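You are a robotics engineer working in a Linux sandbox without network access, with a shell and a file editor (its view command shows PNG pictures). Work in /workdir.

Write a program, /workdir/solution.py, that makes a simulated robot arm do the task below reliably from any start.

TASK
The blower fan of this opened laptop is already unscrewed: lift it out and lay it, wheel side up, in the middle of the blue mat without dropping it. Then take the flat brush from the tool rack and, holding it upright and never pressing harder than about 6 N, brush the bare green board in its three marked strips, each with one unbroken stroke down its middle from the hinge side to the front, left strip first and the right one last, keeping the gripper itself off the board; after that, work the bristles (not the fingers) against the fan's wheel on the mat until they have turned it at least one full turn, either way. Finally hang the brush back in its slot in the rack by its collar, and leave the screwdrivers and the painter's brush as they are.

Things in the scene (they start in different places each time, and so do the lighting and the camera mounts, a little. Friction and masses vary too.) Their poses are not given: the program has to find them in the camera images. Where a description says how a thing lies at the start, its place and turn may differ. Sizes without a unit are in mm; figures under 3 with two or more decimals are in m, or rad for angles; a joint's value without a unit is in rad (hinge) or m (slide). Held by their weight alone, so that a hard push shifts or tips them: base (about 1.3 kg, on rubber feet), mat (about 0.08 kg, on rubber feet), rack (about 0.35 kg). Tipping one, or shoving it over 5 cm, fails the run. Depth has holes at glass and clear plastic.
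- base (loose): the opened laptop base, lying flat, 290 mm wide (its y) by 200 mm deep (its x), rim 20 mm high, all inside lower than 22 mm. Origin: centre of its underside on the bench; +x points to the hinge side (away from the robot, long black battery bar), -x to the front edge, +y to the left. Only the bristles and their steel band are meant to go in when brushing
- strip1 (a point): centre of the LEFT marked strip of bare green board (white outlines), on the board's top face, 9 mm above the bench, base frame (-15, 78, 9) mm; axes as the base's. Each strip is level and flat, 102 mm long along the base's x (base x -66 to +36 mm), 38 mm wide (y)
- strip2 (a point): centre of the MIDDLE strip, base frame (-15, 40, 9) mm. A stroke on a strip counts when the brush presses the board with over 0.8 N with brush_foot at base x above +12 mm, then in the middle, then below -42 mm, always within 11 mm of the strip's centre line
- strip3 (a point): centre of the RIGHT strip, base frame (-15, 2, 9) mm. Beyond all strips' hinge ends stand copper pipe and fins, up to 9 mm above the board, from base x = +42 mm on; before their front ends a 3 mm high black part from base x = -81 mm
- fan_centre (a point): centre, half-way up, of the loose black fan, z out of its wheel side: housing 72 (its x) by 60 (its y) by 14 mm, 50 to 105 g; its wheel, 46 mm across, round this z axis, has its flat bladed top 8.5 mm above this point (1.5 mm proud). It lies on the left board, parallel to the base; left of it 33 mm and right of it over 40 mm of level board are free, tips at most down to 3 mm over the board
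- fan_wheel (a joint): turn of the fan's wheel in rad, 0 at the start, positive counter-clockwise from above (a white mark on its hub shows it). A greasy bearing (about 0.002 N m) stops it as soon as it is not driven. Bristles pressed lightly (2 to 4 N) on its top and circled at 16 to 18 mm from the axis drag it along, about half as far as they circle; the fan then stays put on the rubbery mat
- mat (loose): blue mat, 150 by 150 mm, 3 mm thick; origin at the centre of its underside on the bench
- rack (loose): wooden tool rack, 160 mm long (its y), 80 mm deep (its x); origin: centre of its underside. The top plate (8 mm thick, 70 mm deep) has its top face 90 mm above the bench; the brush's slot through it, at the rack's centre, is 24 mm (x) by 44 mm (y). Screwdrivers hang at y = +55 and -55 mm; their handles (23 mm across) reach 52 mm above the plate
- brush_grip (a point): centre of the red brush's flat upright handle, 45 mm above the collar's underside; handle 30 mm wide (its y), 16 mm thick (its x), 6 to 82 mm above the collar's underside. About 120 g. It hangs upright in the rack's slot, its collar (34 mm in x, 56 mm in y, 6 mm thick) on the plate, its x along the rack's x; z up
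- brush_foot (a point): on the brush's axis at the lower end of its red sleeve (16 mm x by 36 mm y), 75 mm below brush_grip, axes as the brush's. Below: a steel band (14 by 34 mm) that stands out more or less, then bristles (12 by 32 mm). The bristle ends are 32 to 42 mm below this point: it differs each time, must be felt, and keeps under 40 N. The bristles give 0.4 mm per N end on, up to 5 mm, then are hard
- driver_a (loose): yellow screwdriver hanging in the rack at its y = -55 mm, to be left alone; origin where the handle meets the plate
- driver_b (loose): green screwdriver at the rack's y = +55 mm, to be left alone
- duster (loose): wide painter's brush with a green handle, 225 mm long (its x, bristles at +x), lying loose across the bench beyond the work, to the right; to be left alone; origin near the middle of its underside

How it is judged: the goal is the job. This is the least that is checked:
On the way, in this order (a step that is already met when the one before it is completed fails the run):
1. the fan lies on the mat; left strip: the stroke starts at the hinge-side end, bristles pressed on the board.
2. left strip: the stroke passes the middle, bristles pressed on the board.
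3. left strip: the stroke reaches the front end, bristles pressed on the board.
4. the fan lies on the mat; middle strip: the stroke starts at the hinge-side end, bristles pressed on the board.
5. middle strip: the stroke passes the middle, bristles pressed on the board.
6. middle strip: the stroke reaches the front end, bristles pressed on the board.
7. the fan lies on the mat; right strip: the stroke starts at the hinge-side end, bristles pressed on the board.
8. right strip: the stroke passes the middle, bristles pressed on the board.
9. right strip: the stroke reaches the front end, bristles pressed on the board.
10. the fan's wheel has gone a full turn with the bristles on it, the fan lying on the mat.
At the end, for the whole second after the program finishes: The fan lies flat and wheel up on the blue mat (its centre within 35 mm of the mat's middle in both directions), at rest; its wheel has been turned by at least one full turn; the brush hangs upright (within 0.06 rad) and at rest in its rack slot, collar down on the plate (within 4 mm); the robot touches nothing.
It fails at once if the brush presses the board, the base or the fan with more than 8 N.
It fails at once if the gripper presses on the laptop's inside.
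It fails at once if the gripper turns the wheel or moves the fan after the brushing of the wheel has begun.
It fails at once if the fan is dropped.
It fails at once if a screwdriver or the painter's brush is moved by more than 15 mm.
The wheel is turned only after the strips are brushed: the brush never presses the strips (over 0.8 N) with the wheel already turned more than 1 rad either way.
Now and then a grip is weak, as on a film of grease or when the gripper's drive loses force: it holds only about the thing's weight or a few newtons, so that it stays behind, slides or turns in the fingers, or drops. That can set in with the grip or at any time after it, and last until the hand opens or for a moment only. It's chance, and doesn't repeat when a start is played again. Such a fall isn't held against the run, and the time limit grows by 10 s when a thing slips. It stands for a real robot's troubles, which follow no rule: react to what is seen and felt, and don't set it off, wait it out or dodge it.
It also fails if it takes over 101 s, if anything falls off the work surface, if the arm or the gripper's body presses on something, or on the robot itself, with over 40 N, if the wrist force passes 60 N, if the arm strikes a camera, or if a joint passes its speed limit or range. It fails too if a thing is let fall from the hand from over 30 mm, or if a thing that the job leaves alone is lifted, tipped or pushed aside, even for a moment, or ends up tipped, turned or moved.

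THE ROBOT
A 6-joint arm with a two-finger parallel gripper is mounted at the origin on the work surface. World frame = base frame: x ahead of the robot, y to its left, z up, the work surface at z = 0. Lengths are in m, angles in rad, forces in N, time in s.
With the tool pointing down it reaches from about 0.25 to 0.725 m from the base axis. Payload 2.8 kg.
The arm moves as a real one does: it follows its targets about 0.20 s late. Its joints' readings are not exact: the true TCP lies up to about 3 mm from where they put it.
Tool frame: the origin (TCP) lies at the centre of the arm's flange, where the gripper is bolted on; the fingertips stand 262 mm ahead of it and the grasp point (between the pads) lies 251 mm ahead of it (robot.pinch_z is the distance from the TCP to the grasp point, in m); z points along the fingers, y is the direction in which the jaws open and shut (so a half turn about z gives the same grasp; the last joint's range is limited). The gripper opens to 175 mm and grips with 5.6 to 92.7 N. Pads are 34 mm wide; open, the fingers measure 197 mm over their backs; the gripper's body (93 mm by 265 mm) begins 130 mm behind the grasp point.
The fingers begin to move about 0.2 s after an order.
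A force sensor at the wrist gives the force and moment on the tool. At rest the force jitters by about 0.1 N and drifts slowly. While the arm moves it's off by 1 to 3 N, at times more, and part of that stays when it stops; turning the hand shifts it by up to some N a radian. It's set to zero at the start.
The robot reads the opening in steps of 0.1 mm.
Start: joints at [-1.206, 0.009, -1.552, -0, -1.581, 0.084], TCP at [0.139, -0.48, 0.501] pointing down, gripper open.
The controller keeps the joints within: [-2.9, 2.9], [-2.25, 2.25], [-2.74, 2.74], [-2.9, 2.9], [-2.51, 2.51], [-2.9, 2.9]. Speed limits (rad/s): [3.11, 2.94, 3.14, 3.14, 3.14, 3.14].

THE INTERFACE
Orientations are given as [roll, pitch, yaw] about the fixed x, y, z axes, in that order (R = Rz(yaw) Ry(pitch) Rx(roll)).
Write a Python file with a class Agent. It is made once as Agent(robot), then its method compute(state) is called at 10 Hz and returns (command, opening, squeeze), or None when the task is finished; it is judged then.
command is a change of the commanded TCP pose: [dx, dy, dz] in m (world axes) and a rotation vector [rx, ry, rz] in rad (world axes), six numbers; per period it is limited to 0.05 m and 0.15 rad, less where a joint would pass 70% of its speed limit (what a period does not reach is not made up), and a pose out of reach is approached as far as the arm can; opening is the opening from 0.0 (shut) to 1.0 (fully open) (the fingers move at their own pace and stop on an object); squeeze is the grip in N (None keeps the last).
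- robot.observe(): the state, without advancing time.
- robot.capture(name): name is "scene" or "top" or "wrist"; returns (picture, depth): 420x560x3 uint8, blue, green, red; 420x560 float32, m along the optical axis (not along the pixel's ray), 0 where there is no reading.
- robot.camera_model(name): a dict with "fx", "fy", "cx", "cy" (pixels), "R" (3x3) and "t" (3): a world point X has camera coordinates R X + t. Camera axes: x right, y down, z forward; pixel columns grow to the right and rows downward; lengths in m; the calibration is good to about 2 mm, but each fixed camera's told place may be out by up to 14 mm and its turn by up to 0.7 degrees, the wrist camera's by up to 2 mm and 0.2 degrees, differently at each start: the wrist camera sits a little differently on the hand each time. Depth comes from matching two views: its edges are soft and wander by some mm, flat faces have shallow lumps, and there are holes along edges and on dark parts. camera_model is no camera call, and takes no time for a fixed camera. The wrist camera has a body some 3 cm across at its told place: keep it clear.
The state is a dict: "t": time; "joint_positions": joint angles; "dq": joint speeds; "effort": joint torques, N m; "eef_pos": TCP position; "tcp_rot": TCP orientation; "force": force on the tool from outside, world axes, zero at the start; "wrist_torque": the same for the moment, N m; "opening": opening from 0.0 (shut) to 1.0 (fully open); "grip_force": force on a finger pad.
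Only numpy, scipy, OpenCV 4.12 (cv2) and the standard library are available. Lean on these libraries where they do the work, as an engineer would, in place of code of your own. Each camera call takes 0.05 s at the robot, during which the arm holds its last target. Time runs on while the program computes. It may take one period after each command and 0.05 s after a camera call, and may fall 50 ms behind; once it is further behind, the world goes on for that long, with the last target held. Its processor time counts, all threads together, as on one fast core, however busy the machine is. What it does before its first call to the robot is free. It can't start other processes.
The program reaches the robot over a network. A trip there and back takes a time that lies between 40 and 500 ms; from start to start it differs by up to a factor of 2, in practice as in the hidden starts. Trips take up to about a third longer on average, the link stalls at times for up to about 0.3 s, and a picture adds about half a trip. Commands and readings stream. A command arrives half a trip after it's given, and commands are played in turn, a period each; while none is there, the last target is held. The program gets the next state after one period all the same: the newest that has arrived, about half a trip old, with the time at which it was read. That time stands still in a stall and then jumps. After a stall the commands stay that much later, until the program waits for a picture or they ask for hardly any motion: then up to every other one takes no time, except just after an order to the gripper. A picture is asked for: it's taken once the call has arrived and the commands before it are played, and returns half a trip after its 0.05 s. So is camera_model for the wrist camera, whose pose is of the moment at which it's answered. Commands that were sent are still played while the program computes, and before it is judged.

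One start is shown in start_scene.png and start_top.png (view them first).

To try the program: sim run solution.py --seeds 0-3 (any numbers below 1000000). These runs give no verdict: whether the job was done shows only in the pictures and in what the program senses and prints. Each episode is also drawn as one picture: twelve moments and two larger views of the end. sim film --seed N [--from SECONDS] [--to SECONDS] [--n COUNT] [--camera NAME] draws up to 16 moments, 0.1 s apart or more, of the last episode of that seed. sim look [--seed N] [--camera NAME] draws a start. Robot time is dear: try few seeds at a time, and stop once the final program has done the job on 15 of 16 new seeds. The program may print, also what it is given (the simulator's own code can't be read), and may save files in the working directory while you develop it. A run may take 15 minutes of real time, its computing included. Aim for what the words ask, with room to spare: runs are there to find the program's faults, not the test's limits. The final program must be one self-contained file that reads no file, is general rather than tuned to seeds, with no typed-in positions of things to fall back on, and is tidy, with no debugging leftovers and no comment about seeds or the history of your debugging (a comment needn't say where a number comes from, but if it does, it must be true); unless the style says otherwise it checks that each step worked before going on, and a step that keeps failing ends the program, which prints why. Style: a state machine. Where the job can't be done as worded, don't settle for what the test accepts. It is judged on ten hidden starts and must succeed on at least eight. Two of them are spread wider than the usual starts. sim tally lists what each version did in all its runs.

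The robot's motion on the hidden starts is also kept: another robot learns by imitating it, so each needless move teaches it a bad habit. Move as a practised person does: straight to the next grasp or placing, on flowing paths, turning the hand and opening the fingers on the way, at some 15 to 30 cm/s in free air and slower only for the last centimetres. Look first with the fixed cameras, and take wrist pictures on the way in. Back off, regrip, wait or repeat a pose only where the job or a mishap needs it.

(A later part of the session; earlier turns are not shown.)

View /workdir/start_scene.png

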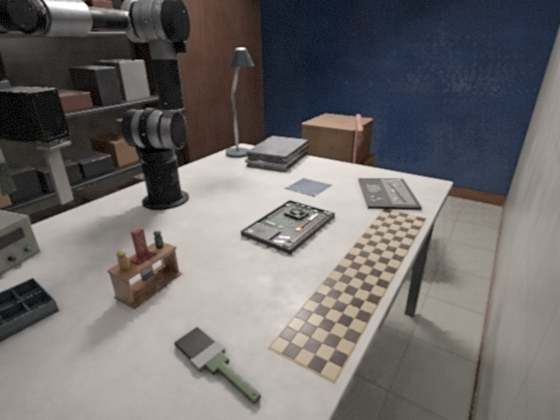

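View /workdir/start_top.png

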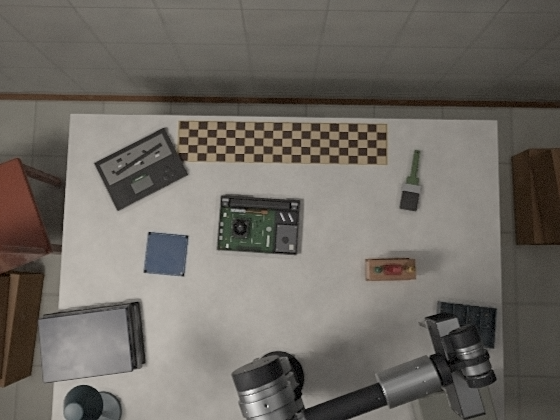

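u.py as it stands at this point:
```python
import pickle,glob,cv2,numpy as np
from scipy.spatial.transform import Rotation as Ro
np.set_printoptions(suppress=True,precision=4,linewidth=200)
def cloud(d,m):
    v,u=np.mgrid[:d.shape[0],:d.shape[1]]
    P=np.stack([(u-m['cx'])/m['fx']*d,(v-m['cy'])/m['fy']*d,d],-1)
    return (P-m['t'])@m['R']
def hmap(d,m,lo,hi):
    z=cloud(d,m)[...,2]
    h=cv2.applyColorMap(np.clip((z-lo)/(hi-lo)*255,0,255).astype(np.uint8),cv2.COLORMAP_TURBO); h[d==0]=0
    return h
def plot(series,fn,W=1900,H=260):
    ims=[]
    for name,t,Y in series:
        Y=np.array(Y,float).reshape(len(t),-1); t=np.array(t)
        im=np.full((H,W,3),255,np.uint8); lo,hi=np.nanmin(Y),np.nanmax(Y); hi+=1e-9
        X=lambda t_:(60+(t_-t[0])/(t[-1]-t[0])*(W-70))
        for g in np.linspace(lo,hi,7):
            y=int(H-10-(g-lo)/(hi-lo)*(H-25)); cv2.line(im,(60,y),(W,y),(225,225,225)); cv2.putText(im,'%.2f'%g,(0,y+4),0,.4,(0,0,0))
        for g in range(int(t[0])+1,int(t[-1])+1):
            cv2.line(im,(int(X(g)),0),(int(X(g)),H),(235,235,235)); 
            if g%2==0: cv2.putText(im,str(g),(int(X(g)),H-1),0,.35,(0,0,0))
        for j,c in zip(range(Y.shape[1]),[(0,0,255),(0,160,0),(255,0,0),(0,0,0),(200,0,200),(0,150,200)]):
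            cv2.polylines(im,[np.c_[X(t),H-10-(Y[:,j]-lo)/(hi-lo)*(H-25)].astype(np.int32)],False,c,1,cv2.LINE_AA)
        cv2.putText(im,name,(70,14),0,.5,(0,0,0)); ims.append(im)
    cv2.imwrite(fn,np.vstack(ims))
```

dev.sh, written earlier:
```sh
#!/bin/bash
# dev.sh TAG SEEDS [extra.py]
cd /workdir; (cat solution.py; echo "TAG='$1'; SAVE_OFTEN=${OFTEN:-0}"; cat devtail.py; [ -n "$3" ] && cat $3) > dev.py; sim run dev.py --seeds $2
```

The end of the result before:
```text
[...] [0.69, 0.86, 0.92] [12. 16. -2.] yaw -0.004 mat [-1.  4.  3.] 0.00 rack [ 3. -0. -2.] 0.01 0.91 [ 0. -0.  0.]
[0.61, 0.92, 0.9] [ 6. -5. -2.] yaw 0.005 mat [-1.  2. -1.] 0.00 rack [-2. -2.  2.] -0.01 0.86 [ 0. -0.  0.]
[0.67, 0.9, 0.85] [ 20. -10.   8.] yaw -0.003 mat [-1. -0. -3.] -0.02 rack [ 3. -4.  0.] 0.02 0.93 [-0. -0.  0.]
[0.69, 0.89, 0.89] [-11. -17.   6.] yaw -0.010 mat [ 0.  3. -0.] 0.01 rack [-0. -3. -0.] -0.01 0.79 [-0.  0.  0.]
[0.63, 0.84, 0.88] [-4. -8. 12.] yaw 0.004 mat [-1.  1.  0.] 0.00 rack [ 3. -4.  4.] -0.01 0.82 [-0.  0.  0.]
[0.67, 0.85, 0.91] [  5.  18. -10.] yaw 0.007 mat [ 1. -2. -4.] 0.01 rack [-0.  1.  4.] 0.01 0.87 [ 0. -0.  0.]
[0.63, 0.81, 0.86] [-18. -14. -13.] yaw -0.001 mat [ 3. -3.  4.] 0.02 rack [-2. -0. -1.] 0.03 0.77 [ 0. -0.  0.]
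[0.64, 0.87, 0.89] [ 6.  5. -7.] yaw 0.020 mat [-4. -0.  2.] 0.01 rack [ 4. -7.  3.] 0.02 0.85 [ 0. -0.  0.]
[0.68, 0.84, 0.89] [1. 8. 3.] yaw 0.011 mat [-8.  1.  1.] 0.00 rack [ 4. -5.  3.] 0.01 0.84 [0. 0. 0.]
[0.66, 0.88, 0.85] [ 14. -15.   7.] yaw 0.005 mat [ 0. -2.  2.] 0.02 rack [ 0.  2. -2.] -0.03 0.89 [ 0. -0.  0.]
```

```bash
cd /workdir; (echo "INJ=[('feel_board',1.1,'drop',3)]"; cat inj.py) > i1.py; OFTEN=1 ./dev.sh g 24 i1.py; (echo "INJ=[('feel_board',3.3,'drop',2),('stroke',1.2,'drop',3),('feel_board',1.5,'drop',3),('lay_fan',2.3,'drop',3)]"; cat inj.py) > i1.py; OFTEN=1 ./dev.sh h 25-28 i1.py;  python3 summ.py d/g_* d/h_*
```

```text
seed 24: ran (84.57 s, 0.72 s of it while the program computed)
  peaks (forces smoothed over 0.04 s; joint_speed as a share of its limit): {'wrist_N': 3.38, 'joint_speed': 0.37}
  printed:
    inject ('feel_board', 1.1, 'drop', 3)
    6.4 s: in lay_fan: the load has left the fingers; going to recover_fan
    LOG /workdir/d/g_1914861.pkl
    23.9 s: in feel_board: the load has left the fingers; going to recover_brush
    83.2 s: done; the wheel has made 1.21 turns
    0.1:find_laptop 3.6:grasp_fan 5.8:lay_fan 6.4:recover_fan 8.2:grasp_fan 10.5:lay_fan 15.1:find_brush 19.4:grasp_brush 21.8:feel_board 23.9:recover_brush 25.9:pick_up_brush 35.7:regrip_brush 43.5:feel_board 50.3:stroke 60.1:feel_wheel 65.5:turn_wheel 74.2:hang_brush 82.9:end
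seed 24 drawn, picture: /workdir/pics/film_31_24.png
1 run
seed 25: ran (57.42 s, 0.65 s of it while the program computed)
  peaks (forces smoothed over 0.04 s; joint_speed as a share of its limit): {'wrist_N': 19.14, 'joint_speed': 0.25}
  printed:
    inject ('lay_fan', 2.3, 'drop', 3)
    9.2 s: in lay_fan: the load has left the fingers; going to recover_fan
    LOG /workdir/d/h_1987385.pkl
    56.0 s: done; the wheel has made 1.28 turns
    0.1:find_laptop 3.3:grasp_fan 5.5:lay_fan 9.2:recover_fan 11.2:find_brush 14.8:grasp_brush 17.1:feel_board 24.1:stroke 33.8:feel_wheel 38.9:turn_wheel 47.7:hang_brush 55.8:end
seed 26: stopped at 52.88 s: the arm or the gripper's body pressed on something with over 40 N (52.88 s, 0.32 s of it while the program computed)
  peaks (forces smoothed over 0.04 s; joint_speed as a share of its limit): {'wrist_N': 45.77, 'joint_speed': 0.55}
  printed:
    inject ('feel_board', 1.5, 'drop', 3)
    LOG /workdir/d/h_1987647.pkl
    18.3 s: in feel_board: the load has left the fingers; going to recover_brush
seed 27: ran (68.28 s, 0.77 s of it while the program computed)
  peaks (forces smoothed over 0.04 s; joint_speed as a share of its limit): {'wrist_N': 3.42, 'joint_speed': 0.3}
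  printed:
    inject ('stroke', 1.2, 'drop', 3)
    LOG /workdir/d/h_1987771.pkl
    23.9 s: in stroke: the brush is slipping; going to regrip_brush
    66.9 s: done; the wheel has made 1.34 turns
    0.1:find_laptop 3.8:grasp_fan 6.0:lay_fan 10.4:find_brush 13.6:grasp_brush 15.8:feel_board 22.2:stroke 23.9:regrip_brush 30.4:feel_board 35.3:stroke 45.0:feel_wheel 50.4:turn_wheel 59.2:hang_brush 66.6:end
seed 28: ran (71.64 s, 0.64 s of it while the program computed)
  peaks (forces smoothed over 0.04 s; joint_speed as a share of its limit): {'wrist_N': 43.36, 'joint_speed': 0.27}
  printed:
    inject ('feel_board', 3.3, 'drop', 2)
    LOG /workdir/d/h_1987540.pkl
    20.5 s: in feel_board: the board is not felt; going to regrip_brush
    29.4 s: in regrip_brush: the fingers have not closed on the thing; going to recover_brush
    70.2 s: done; the wheel has made 1.22 turns
    0.1:find_laptop 4.2:grasp_fan 6.3:lay_fan 10.3:find_brush 14.4:grasp_brush 16.6:feel_board 20.5:regrip_brush 29.4:recover_brush 32.8:grasp_brush 35.4:feel_board 38.4:stroke 48.2:feel_wheel 52.9:turn_wheel 61.7:hang_brush 70.0:end
seed 25 drawn, picture: /workdir/pics/film_35_25.png
seed 26 drawn, picture: /workdir/pics/film_35_26.png
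seed 27 drawn, picture: /workdir/pics/film_35_27.png
seed 28 drawn, picture: /workdir/pics/film_35_28.png
4 run
== d/g_1914861.pkl end 82.9
   strips:0.88 fan:0.87 fan:0.88 mat:0.54 fan:0.74 fan:0.90 rack:0.86 upright_brush:0.81 fan:0.80 fan:0.58 rack:0.71 rack:0.74 upright_brush:0.81
   held [((-48.5, -1.7), 1.682), ((-82.4, -1.5), 1.505), ((-82.5, -1.7), 1.503), ((-2.6, -44.2), 0.0), ((-2.5, -44.4), 0.0), ((-2.5, -44.3), 0.0), ((-2.4, -44.2), -0.0)]
   marks [0.02, 1.36] fing [array([1.8281, 0.8122, 0.    ])]
   stroke x -15..-2 y 39.4..49.9  F min 1.2 mean 2.0 max 3.3
   stroke x 33..-51 y 77.7..78.3  F min 2.3 mean 3.3 max 4.1
   stroke x 29..-53 y 40.0..40.1  F min 1.7 mean 2.9 max 3.6
   stroke x 29..-52 y 2.0..2.4  F min 2.2 mean 3.0 max 4.1
   wheel F min 1.5 mean 2.8 max 3.9
   grip [(5.8, 35, 59.8), (6.0, 4, 59.9), (10.5, 35, 59.8), (12.2, 20, 59.9), (12.3, 35, 59.8), (15.1, 0, 68.3), (21.8, 60, 29.6), (23.5, 0, 32.0), (28.9, 60, 29.8), (40.2, 0, 38.2), (43.5, 60, 29.6), (81.3, 0, 32.5)]
== d/h_1987385.pkl end 55.8
   strips:0.88 fan:0.88 mat:0.71 fan:0.72 fan:0.88 rack:0.86 upright_brush:0.82 fan:0.82 fan:0.60 rack:0.71 rack:0.74 upright_brush:0.80
   held [((-1.1, -39.8), 0.0), ((-1.2, -39.8), 0.0), ((-1.0, -39.8), 0.0), ((-1.1, -39.8), 0.0)]
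   marks [-0.01, 1.75] fing [array([-0.0237,  0.4511,  0.    ])]
   stroke x 26..-56 y 77.4..78.1  F min 2.2 mean 2.9 max 3.5
   stroke x 27..-56 y 40.0..40.1  F min 2.4 mean 2.8 max 3.2
   stroke x 27..-56 y 1.9..3.0  F min 2.3 mean 3.0 max 3.6
   wheel F min 1.5 mean 2.7 max 3.7
   grip [(5.5, 35, 59.8), (8.8, 0, 63.0), (9.4, 12, 0.7), (9.6, 0, 0.4), (17.1, 60, 29.6), (54.3, 0, 35.2)]
== d/h_1987540.pkl end 70.0
   strips:0.88 fan:0.89 mat:0.68 fan:0.73 fan:0.90 rack:0.83 upright_brush:0.82 upright_brush:0.75 fan:0.79 fan:0.60 rack:0.70 rack:0.75 upright_brush:0.84
   held [((-1.2, -39.6), -0.0), ((0.7, -63.9), 0.0), ((1.1, -64.0), 0.0), ((-0.1, -39.8), -0.0), ((-0.4, -39.8), -0.0), ((-0.3, -39.8), -0.0), ((-0.5, -39.7), -0.0)]
   marks [-0.08, -1.48] fing [array([1.7155, 0.1696, 0.    ])]
   no press
   stroke x 29..-58 y 77.8..78.0  F min 3.2 mean 3.8 max 4.2
   stroke x 27..-58 y 38.8..40.1  F min 3.1 mean 3.6 max 4.1
   stroke x 27..-60 y 0.8..2.0  F min 3.2 mean 3.6 max 3.9
   wheel F min 2.5 mean 3.4 max 4.5
   grip [(6.3, 35, 59.8), (10.3, 0, 72.3), (16.6, 60, 29.6), (20.5, 0, 32.5), (20.7, 60, 29.6), (26.1, 0, 43.5), (27.4, 60, 55.1), (29.4, 0, 60.3), (35.4, 60, 30.0), (68.5, 0, 39.8)]
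== d/h_1987647.pkl end 52.7
   strips:0.88 fan:0.88 mat:0.71 fan:0.73 fan:0.91 rack:0.89 upright_brush:0.81
   held [((-67.4, -0.1), 1.686), ((-63.5, -10.7), 1.35), ((-63.5, -10.6), 1.352)]
   marks [] fing [array([-1.0243, -0.1751,  0.    ])]
   grip [(6.2, 35, 59.8), (10.1, 0, 72.3), (16.1, 60, 29.6), (18.0, 0, 32.0), (23.1, 60, 29.8), (51.3, 0, 45.3)]
== d/h_1987771.pkl end 66.6
   strips:0.84 fan:0.87 mat:0.67 fan:0.72 fan:0.92 rack:0.85 upright_brush:0.81 fan:0.79 fan:0.59 rack:0.70 rack:0.76 upright_brush:0.79
   held [((-1.3, -40.0), -0.0), ((10.6, -39.9), -0.222), ((10.3, -40.1), -0.217), ((-0.6, -42.2), -0.0), ((-0.6, -42.2), -0.0), ((-0.5, -42.0), -0.0), ((-0.6, -42.1), -0.0)]
   marks [-0.09, -2.19] fing [array([ 0.8524, -2.1986,  0.    ])]
   stroke x 27..-20 y 77.9..78.0  F min 2.4 mean 2.9 max 3.4
   no press
   stroke x 27..-57 y 77.4..78.1  F min 2.1 mean 2.9 max 3.9
   stroke x 27..-56 y 38.6..40.2  F min 2.5 mean 3.0 max 3.7
   stroke x 27..-56 y 1.1..2.2  F min 1.5 mean 2.7 max 3.6
   wheel F min 2.0 mean 2.8 max 3.8
   grip [(6.0, 35, 59.8), (10.4, 0, 68.4), (15.8, 60, 29.6), (23.8, 0, 31.1), (24.2, 62, 29.8), (28.8, 1, 30.6), (30.4, 60, 29.6), (65.1, 0, 39.6)]
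```

```bash
cd /workdir; python3 - <<'E'
from u import *
o=pickle.load(open('d/h_1987540.pkl','rb'))
for l in o['log']:
    t=l['st']['t']
    if (19.7<t<27.6): print('%.2f'%t,l['name'][:8],(l['seen']*1e3).round(1),(l['pos']*1e3).round(1),l['st']['force'].round(1),round(l['st']['opening']*175,1),round(l['st']['grip_force']))
o=pickle.load(open('d/h_1987647.pkl','rb')); print(o['states'],o['notes'][-5:])
for l in o['log'][::6]:
    t=l['st']['t']
    if (20<t): print('%.2f'%t,l['name'][:8],(l['seen']*1e3).round(1),(l['pos']*1e3).round(1),l['st']['force'].round(1),l['st']['joint_positions'].round(2))
E
sim film --seed 26 --from 19 --to 52.8 --n 16
```

View /workdir/pics/film_35_26.png

```text
19.75 feel_boa [598.4 202.5 141. ] [599.2 207.9 136.3] [-0.8  3.2 -1.5] 29.6 60
20.07 feel_boa [598.7 205.5 139.9] [599.4 207.8 129. ] [ 0.3  1.6 -1.4] 29.6 60
20.18 feel_boa [599.  206.7 139.5] [599.9 207.8 117.3] [ 0.1  1.1 -0.9] 29.6 60
20.27 feel_boa [599.7 207.4 138.8] [600.2 207.7 108. ] [ 0.1  0.7 -0.8] 29.6 60
20.38 feel_boa [601.4 208.4 135.9] [600.3 207.7 103.2] [-0.1  1.   1.1] 29.6 60
20.48 regrip_b [601.1 208.3 127.6] [600.3 207.7 103.2] [0.  1.1 0.8] 32.5 0
20.58 regrip_b [600.4 208.  116.9] [600.3 207.7 103.2] [ 1.1  0.7 -0.2] 33.0 0
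20.68 regrip_b [600.4 207.9 109.8] [600.3 207.7 103.2] [-0.2  2.1  9.1] 29.6 60
20.77 regrip_b [601.5 207.9 109. ] [600.3 207.7 103.2] [-3.6  1.1 31. ] 29.6 60
20.88 regrip_b [602.  207.9 108.9] [600.3 207.7 103.2] [-5.   0.5 38.5] 29.6 60
20.98 regrip_b [602.3 207.9 108.8] [600.3 207.7 103.2] [-5.5  0.4 41.2] 29.6 60
21.30 regrip_b [602.3 207.8 108.8] [600.3 207.7 103.2] [-5.9  0.2 42.9] 29.6 60
21.39 regrip_b [602.3 207.8 108.8] [600.3 207.7 103.2] [-5.9  0.3 42.7] 29.6 60
21.48 regrip_b [602.3 207.8 108.8] [600.3 207.7 103.2] [-5.9  0.2 43.2] 29.6 60
21.59 regrip_b [602.3 207.9 108.8] [600.3 207.7 103.2] [-5.9  0.3 43.2] 29.6 60
21.68 regrip_b [602.3 207.9 108.8] [600.3 207.7 103.2] [-5.9  0.2 43. ] 29.6 60
21.80 regrip_b [602.3 207.9 108.8] [600.3 207.7 103.2] [-5.8  0.3 43. ] 29.6 60
21.89 regrip_b [602.3 207.9 108.8] [600.3 207.7 103.2] [-6.   0.3 43. ] 29.6 60
21.99 regrip_b [602.3 207.9 108.8] [600.3 207.7 103.2] [-5.9  0.1 42.9] 29.6 60
22.09 regrip_b [602.3 207.9 108.8] [600.3 207.7 103.2] [-5.9  0.2 43. ] 29.6 60
22.18 regrip_b [602.3 207.9 108.8] [601.4 208.1 109.5] [-6.   0.3 42.9] 29.6 60
22.49 regrip_b [602.3 207.8 108.8] [599.4 208.5 111.1] [-5.9  0.2 42.9] 29.6 60
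22.60 regrip_b [602.3 207.9 108.8] [598.5 208.7 111.8] [-5.8  0.1 43.1] 29.6 60
22.69 regrip_b [602.3 207.9 108.8] [598.5 208.7 111.8] [-5.9 -0.3 43. ] 29.6 60
22.79 regrip_b [602.2 208.2 108.8] [598.5 208.7 111.8] [-5.6 -1.9 42. ] 29.6 60
22.89 regrip_b [601.5 208.3 108.9] [598.5 208.7 111.8] [-4.2 -2.  36.5] 29.6 60
23.00 regrip_b [601.  208.3 109. ] [598.5 208.7 111.8] [-3.1 -1.8 33.7] 29.6 60
23.09 regrip_b [600.9 208.3 109. ] [598.5 208.7 111.8] [-2.2 -1.5 33.1] 29.6 60
23.19 regrip_b [600.8 208.4 109. ] [598.5 208.7 111.8] [-2.3 -1.4 32.8] 29.6 60
23.29 regrip_b [600.8 208.3 109. ] [598.5 208.7 111.8] [-2.1 -1.4 32.6] 29.6 60
23.38 regrip_b [600.8 208.4 109. ] [598.5 208.7 111.8] [-2.  -1.5 32.4] 29.6 60
23.48 regrip_b [600.8 208.4 109. ] [598.5 208.7 111.8] [-1.9 -1.4 32.6] 29.6 60
23.58 regrip_b [600.7 208.4 109. ] [598.5 208.7 111.8] [-2.1 -1.5 32.4] 29.6 60
23.69 regrip_b [600.8 208.4 109. ] [598.5 208.7 111.8] [-2.1 -1.5 32.5] 29.6 60
23.80 regrip_b [600.8 208.4 109. ] [598.5 208.7 111.8] [-2.2 -1.5 32.5] 29.6 60
23.88 regrip_b [600.8 208.4 109. ] [598.5 208.7 111.8] [-2.1 -1.5 32.5] 29.6 60
24.00 regrip_b [600.8 208.4 109. ] [598.5 208.7 111.8] [-2.  -1.5 32.4] 29.6 60
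24.08 regrip_b [600.8 208.4 109. ] [598.5 208.7 111.8] [-2.1 -1.6 32.4] 29.6 60
24.20 regrip_b [600.8 208.4 109. ] [598.5 208.7 111.8] [-1.8 -1.5 32.5] 29.6 60
24.28 regrip_b [600.8 208.4 109. ] [598.5 208.7 111.8] [-2.1 -1.4 32.4] 29.6 60
24.38 regrip_b [600.8 208.4 109. ] [598.5 208.7 111.8] [-1.9 -1.5 32.4] 29.6 60
24.49 regrip_b [600.8 208.3 109. ] [598.5 208.7 111.8] [-2.1 -1.4 32.3] 29.6 60
24.60 regrip_b [600.8 208.4 109. ] [598.5 208.7 111.8] [-1.9 -1.4 32.6] 29.6 60
24.70 regrip_b [600.8 208.4 109. ] [598.5 208.7 111.2] [-2.1 -1.4 32.3] 29.6 60
24.80 regrip_b [600.7 208.4 109. ] [598.5 208.7 110.6] [-1.9 -1.4 32.3] 29.6 60
24.90 regrip_b [600.7 208.4 109. ] [598.5 208.7 110. ] [-2.1 -1.3 32.5] 29.6 60
24.98 regrip_b [600.7 208.3 109. ] [598.5 208.7 110. ] [-1.8 -1.3 34.3] 29.6 60
25.10 regrip_b [600.7 208.3 108.9] [598.5 208.7 110. ] [-1.8 -1.1 37.3] 29.6 60
25.20 regrip_b [600.6 208.3 108.9] [598.5 208.7 110. ] [-1.6 -0.8 39.9] 29.6 60
25.29 regrip_b [600.6 208.3 108.9] [598.5 208.7 110. ] [-1.6 -0.7 41. ] 29.6 60
25.34 regrip_b [600.6 208.3 108.9] [598.5 208.7 110. ] [-1.6 -0.9 40.8] 29.6 60
25.49 regrip_b [600.5 208.3 108.9] [598.5 208.7 110. ] [-1.3 -0.6 40.6] 29.6 60
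25.79 regrip_b [600.5 208.3 108.9] [598.5 208.7 110. ] [-1.3 -0.5 40.9] 29.6 60
25.89 regrip_b [600.5 208.3 108.9] [598.5 208.7 110. ] [-1.3 -0.5 40.8] 29.6 60
25.99 regrip_b [600.6 208.3 108.9] [598.5 208.7 110. ] [-1.3 -0.5 40.6] 29.6 60
26.08 regrip_b [598.1 207.5 105.6] [598.6 208.7 108.3] [ 0.3  1.  -1.3] 43.5 0
26.20 regrip_b [597.  207.4 104.3] [598.9 208.6 103.1] [-0.   0.6  0.1] 61.7 0
26.29 regrip_b [596.8 207.8 104.3] [599.2 208.6  96.5] [ 0.4  0.8 -0.2] 63.7 0
26.38 regrip_b [596.7 208.1 104.1] [599.5 208.5  91.3] [0.4 0.8 0.5] 64.0 0
26.50 regrip_b [597.1 208.4 101.5] [599.6 208.5  89.6] [-0.4  0.5  0.5] 64.0 0
26.60 regrip_b [597.1 208.6  96.6] [599.6 208.5  89.6] [ 0.2  0.7 -0. ] 64.0 0
26.69 regrip_b [597.  208.6  91.4] [599.6 208.5  89.6] [0.1 1.2 0.1] 64.0 0
26.80 regrip_b [597.  208.6  86.9] [599.6 208.5  89.6] [-0.4  1.2 -0.7] 64.0 0
26.89 regrip_b [597.1 208.7  85.2] [599.6 208.5  89.6] [ 0.1  1.  -0.3] 64.0 0
27.00 regrip_b [597.4 208.8  84.7] [599.6 208.5  89.6] [0.2 0.9 0.1] 64.0 0
27.10 regrip_b [597.5 208.9  84.6] [599.6 208.5  89.6] [0.3 0.9 0. ] 64.0 0
27.20 regrip_b [597.5 209.   84.5] [599.6 208.5  89.6] [0.1 0.8 0.1] 64.0 0
27.30 regrip_b [597.6 208.9  84.5] [599.6 208.5  89.6] [0.1 0.8 0. ] 64.0 0
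27.39 regrip_b [597.5 208.9  84.4] [599.6 208.5  89.6] [0.4 0.6 0.6] 55.1 60
27.50 regrip_b [597.5 208.9  84.2] [599.6 208.5  89.6] [0.4 1.1 0.4] 54.9 60
[(0.1, 'find_laptop'), (4.0, 'grasp_fan'), (6.2, 'lay_fan'), (10.1, 'find_brush'), (13.9, 'grasp_brush'), (16.1, 'feel_board'), (18.3, 'recover_brush'), (20.2, 'pick_up_brush'), (28.8, 'regrip_brush')] [('locate_upright_brush', (array([ 0.4541, -0.2893,  0.0613]), -0.14641684326343316, 0.8146839737892151)), ('fit_brush', (array([-0.0674,  0.    , -0.0001]), 1.686445859528069, 1, np.float64(0.0))), ('locate_lying_brush', ((array([ 0.6488, -0.1023,  0.0258]), np.float64(-0.014997530594195306), 1.0), (array([-0.0674,  0.    , -0.0001]), 1.686445859528069, 1, np.float64(0.0)))), ('fit_brush', (array([-0.0635,  0.    , -0.0107]), 1.3502142443091008, 1, np.float64(0.0))), ('fit_brush', (array([-0.0635,  0.    , -0.0106]), 1.3521349840912147, 1, np.float64(0.0)))]
20.85 pick_up_ [499.2 -55.1 237.9] [540.2 -65.6 199.5] [-0.4 -0.2  0.8] [-0.03  0.02 -1.54 -0.   -1.58 -0.05]
21.42 pick_up_ [578.5 -74.4 171.7] [665.5 -96.7  89.8] [-2.1 -1.1 -0.4] [-0.05  0.46 -1.18 -0.01 -1.68 -0.06]
22.03 pick_up_ [ 684.7 -101.5   64. ] [ 673.9 -102.6   21.3] [ 2.  -0.2 -0.9] [-0.08  1.2  -0.31 -0.02 -1.96 -0.07]
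22.64 pick_up_ [ 671.4 -102.6   15. ] [ 670.5 -102.6   11.4] [-0.9  0.6 -0.7] [-0.08  1.13 -0.52 -0.02 -1.82 -0.07]
23.24 pick_up_ [ 670.6 -102.6   11.7] [ 670.5 -102.6   21.1] [-0.7  0.4  0.5] [-0.08  1.12 -0.54 -0.02 -1.81 -0.06]
23.84 pick_up_ [ 671.1 -102.5   47.1] [ 670.5 -102.6  107. ] [-1.1  1.1 -1.4] [-0.08  1.11 -0.49 -0.02 -1.88 -0.07]
24.45 pick_up_ [ 673.  -102.3  141.6] [659.3 -81.5 182.6] [-0.9 -0.   0.2] [-0.08  1.19 -0.17 -0.02 -2.11 -0.07]
25.02 pick_up_ [648.1 -63.6 185.4] [617.9  -3.3 182.9] [ 0.2 -0.7 -0.9] [-0.05  1.46  0.41  0.03 -2.41  0.1 ]
25.65 pick_up_ [633.1  17.5 184.9] [576.4  75.  182.9] [ 0.4  1.3 -1.7] [-0.01  1.62  0.72  0.27 -2.51  0.72]
26.23 pick_up_ [629.1  88.5 181.2] [559.3 107.2 183. ] [-0.8  1.1 -1.5] [ 0.04  1.72  0.92  0.44 -2.51  1.22]
26.84 pick_up_ [626.  110.5 177.2] [559.3 107.2 183.1] [-0.4  0.1 -0.9] [ 0.1   1.77  1.01  0.38 -2.51  1.31]
27.44 pick_up_ [625.9 111.5 175.6] [559.3 107.2 183.5] [-0.8 -0.4 -0.6] [ 0.32  1.84  1.13 -0.2  -2.48  1.18]
28.04 pick_up_ [625.2 111.7 174.6] [559.3 107.2 183.8] [ 0.8 -1.5  0.4] [ 0.59  2.    1.15 -0.89 -2.32  1.13]
28.64 pick_up_ [624.6 110.7 174.9] [559.3 107.2 183.9] [ 0.5 -1.2 -0. ] [ 0.72  2.16  1.02 -1.32 -2.18  1.28]
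29.23 regrip_b [626.7 111.  175.3] [559.3 107.2 183.9] [ 0.2 -1.8  0.1] [ 0.73  2.21  0.92 -1.47 -2.15  1.37]
30.12 regrip_b [627.2 111.3 175.3] [559.3 107.2 183.9] [ 0.1 -1.5  0.3] [ 0.73  2.21  0.92 -1.48 -2.14  1.38]
31.07 regrip_b [627.2 111.3 175.2] [622.8 111.1 166.4] [ 0.1 -1.7  0.3] [ 0.73  2.21  0.92 -1.48 -2.14  1.38]
31.66 regrip_b [617.6 114.7 148.7] [605.1 110.1 121.5] [-0.4 -1.7 -0.1] [ 0.74  2.25  0.93 -1.46 -2.16  1.42]
32.24 regrip_b [616.7 120.8 125.4] [605.1 110.1 119.1] [ 0.  -1.2 -0.4] [ 0.75  2.25  0.88 -1.43 -2.17  1.47]
32.86 regrip_b [616.7 121.  124.6] [605.1 110.1 119.1] [ 0.2 -1.5  0.2] [ 0.75  2.25  0.88 -1.43 -2.17  1.48]
33.46 regrip_b [616.7 121.  124.6] [605.1 110.1 119.1] [ 0.2 -1.5  0.3] [ 0.75  2.25  0.88 -1.43 -2.17  1.48]
34.07 regrip_b [616.6 120.9 124.4] [605.1 110.1 119.1] [ 0.2 -1.6  0.3] [ 0.75  2.25  0.88 -1.43 -2.17  1.48]
34.67 regrip_b [616.6 120.9 124.4] [605.1 110.1 119.1] [ 0.2 -1.6  0.1] [ 0.75  2.25  0.88 -1.43 -2.17  1.48]
35.27 regrip_b [616.6 120.9 124.4] [605.1 110.1 119.1] [ 0.2 -1.5  0.3] [ 0.75  2.25  0.88 -1.43 -2.17  1.48]
35.86 regrip_b [616.6 120.9 124.4] [605.1 110.1 119.1] [ 0.4 -1.5  0.3] [ 0.75  2.25  0.88 -1.43 -2.17  1.48]
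36.46 regrip_b [616.6 120.9 124.4] [605.1 110.1 119.1] [ 0.2 -1.6  0.3] [ 0.75  2.25  0.88 -1.43 -2.17  1.48]
37.05 regrip_b [616.6 120.9 124.4] [605.1 110.1 119.1] [ 0.1 -1.5  0.2] [ 0.75  2.25  0.88 -1.43 -2.17  1.48]
37.67 regrip_b [616.6 120.9 124.4] [605.1 110.1 119.1] [ 0.4 -1.6  0.2] [ 0.75  2.25  0.88 -1.43 -2.17  1.48]
38.27 regrip_b [616.6 120.9 124.4] [605.1 110.1 119.1] [ 0.2 -1.6  0.2] [ 0.75  2.25  0.88 -1.43 -2.17  1.48]
38.88 regrip_b [616.6 121.  124.4] [605.1 110.1 119.1] [ 0.2 -1.5  0.3] [ 0.75  2.25  0.88 -1.43 -2.17  1.48]
39.47 regrip_b [616.6 120.9 124.4] [605.1 110.1 119.1] [ 0.2 -1.5  0.2] [ 0.75  2.25  0.88 -1.43 -2.17  1.48]
40.08 regrip_b [616.6 120.9 124.4] [605.1 110.1 119.1] [ 0.1 -1.6  0.3] [ 0.75  2.25  0.88 -1.43 -2.17  1.48]
40.66 regrip_b [616.6 120.9 124.4] [605.1 110.1 119.1] [ 0.2 -1.4  0.2] [ 0.75  2.25  0.88 -1.43 -2.17  1.48]
41.25 regrip_b [616.6 120.9 124.4] [605.1 110.1 119.1] [ 0.2 -1.5  0.3] [ 0.75  2.25  0.88 -1.43 -2.17  1.48]
41.87 regrip_b [616.6 120.9 124.4] [605.1 110.1 119.1] [ 0.1 -1.6  0.1] [ 0.75  2.25  0.88 -1.43 -2.17  1.48]
42.40 regrip_b [616.6 120.9 124.4] [605.1 110.1 119.1] [ 0.2 -1.6  0.3] [ 0.75  2.25  0.88 -1.43 -2.17  1.48]
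43.07 regrip_b [616.6 120.9 124.4] [605.1 110.1 119.1] [ 0.2 -1.5  0.1] [ 0.75  2.25  0.88 -1.43 -2.17  1.48]
43.67 regrip_b [616.6 120.9 124.4] [605.1 110.1 119.1] [ 0.1 -1.5  0.2] [ 0.75  2.25  0.88 -1.43 -2.17  1.48]
44.27 regrip_b [616.6 120.9 124.4] [605.1 110.1 119.1] [ 0.2 -1.5  0.3] [ 0.75  2.25  0.88 -1.43 -2.17  1.48]
44.87 regrip_b [616.6 120.9 124.4] [605.1 110.1 119.1] [ 0.4 -1.3  0.2] [ 0.75  2.25  0.88 -1.43 -2.17  1.48]
45.47 regrip_b [616.6 120.9 124.4] [605.1 110.1 119.1] [ 0.1 -1.6  0.2] [ 0.75  2.25  0.88 -1.43 -2.17  1.48]
46.07 regrip_b [616.6 120.9 124.4] [605.1 110.1 119.1] [ 0.2 -1.4  0.2] [ 0.75  2.25  0.88 -1.43 -2.17  1.48]
46.67 regrip_b [616.6 120.9 124.4] [605.1 110.1 119.1] [ 0.1 -1.4  0.3] [ 0.75  2.25  0.88 -1.43 -2.17  1.48]
47.20 regrip_b [616.6 120.9 124.4] [605.1 110.1 119.1] [ 0.2 -1.5  0.3] [ 0.75  2.25  0.88 -1.43 -2.17  1.48]
47.87 regrip_b [616.6 121.  124.4] [605.1 110.1 119.1] [ 0.  -1.5  0.4] [ 0.75  2.25  0.88 -1.43 -2.17  1.48]
48.47 regrip_b [616.6 120.9 124.4] [605.1 110.1 119.1] [ 0.3 -1.4  0.2] [ 0.75  2.25  0.88 -1.43 -2.17  1.48]
49.07 regrip_b [616.6 121.  124.4] [605.1 110.1 119.1] [ 0.1 -1.3  0.4] [ 0.75  2.25  0.88 -1.43 -2.17  1.48]
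49.94 regrip_b [616.6 120.9 124.4] [605.1 110.1 119.1] [ 0.3 -1.5  0.4] [ 0.75  2.25  0.88 -1.43 -2.17  1.48]
50.52 regrip_b [616.6 120.9 124.4] [605.1 110.1 119.1] [ 0.1 -1.6  0.3] [ 0.75  2.25  0.88 -1.43 -2.17  1.48]
51.41 regrip_b [616.6 120.9 124.4] [616.6 121.  124. ] [ 0.2 -1.4  1.3] [ 0.75  2.25  0.88 -1.43 -2.17  1.48]
52.02 regrip_b [615.8 122.8 121.3] [616.3 122.1 118. ] [-0.3 -1.3  0.8] [ 0.75  2.24  0.91 -1.38 -2.18  1.47]
52.62 regrip_b [615.6 123.5 115.1] [615.9 123.8 108.6] [ 0.4 -1.4  1.3] [ 0.67  2.14  1.09 -1.03 -2.26  1.43]
picture: /workdir/pics/part_2_26.png
```

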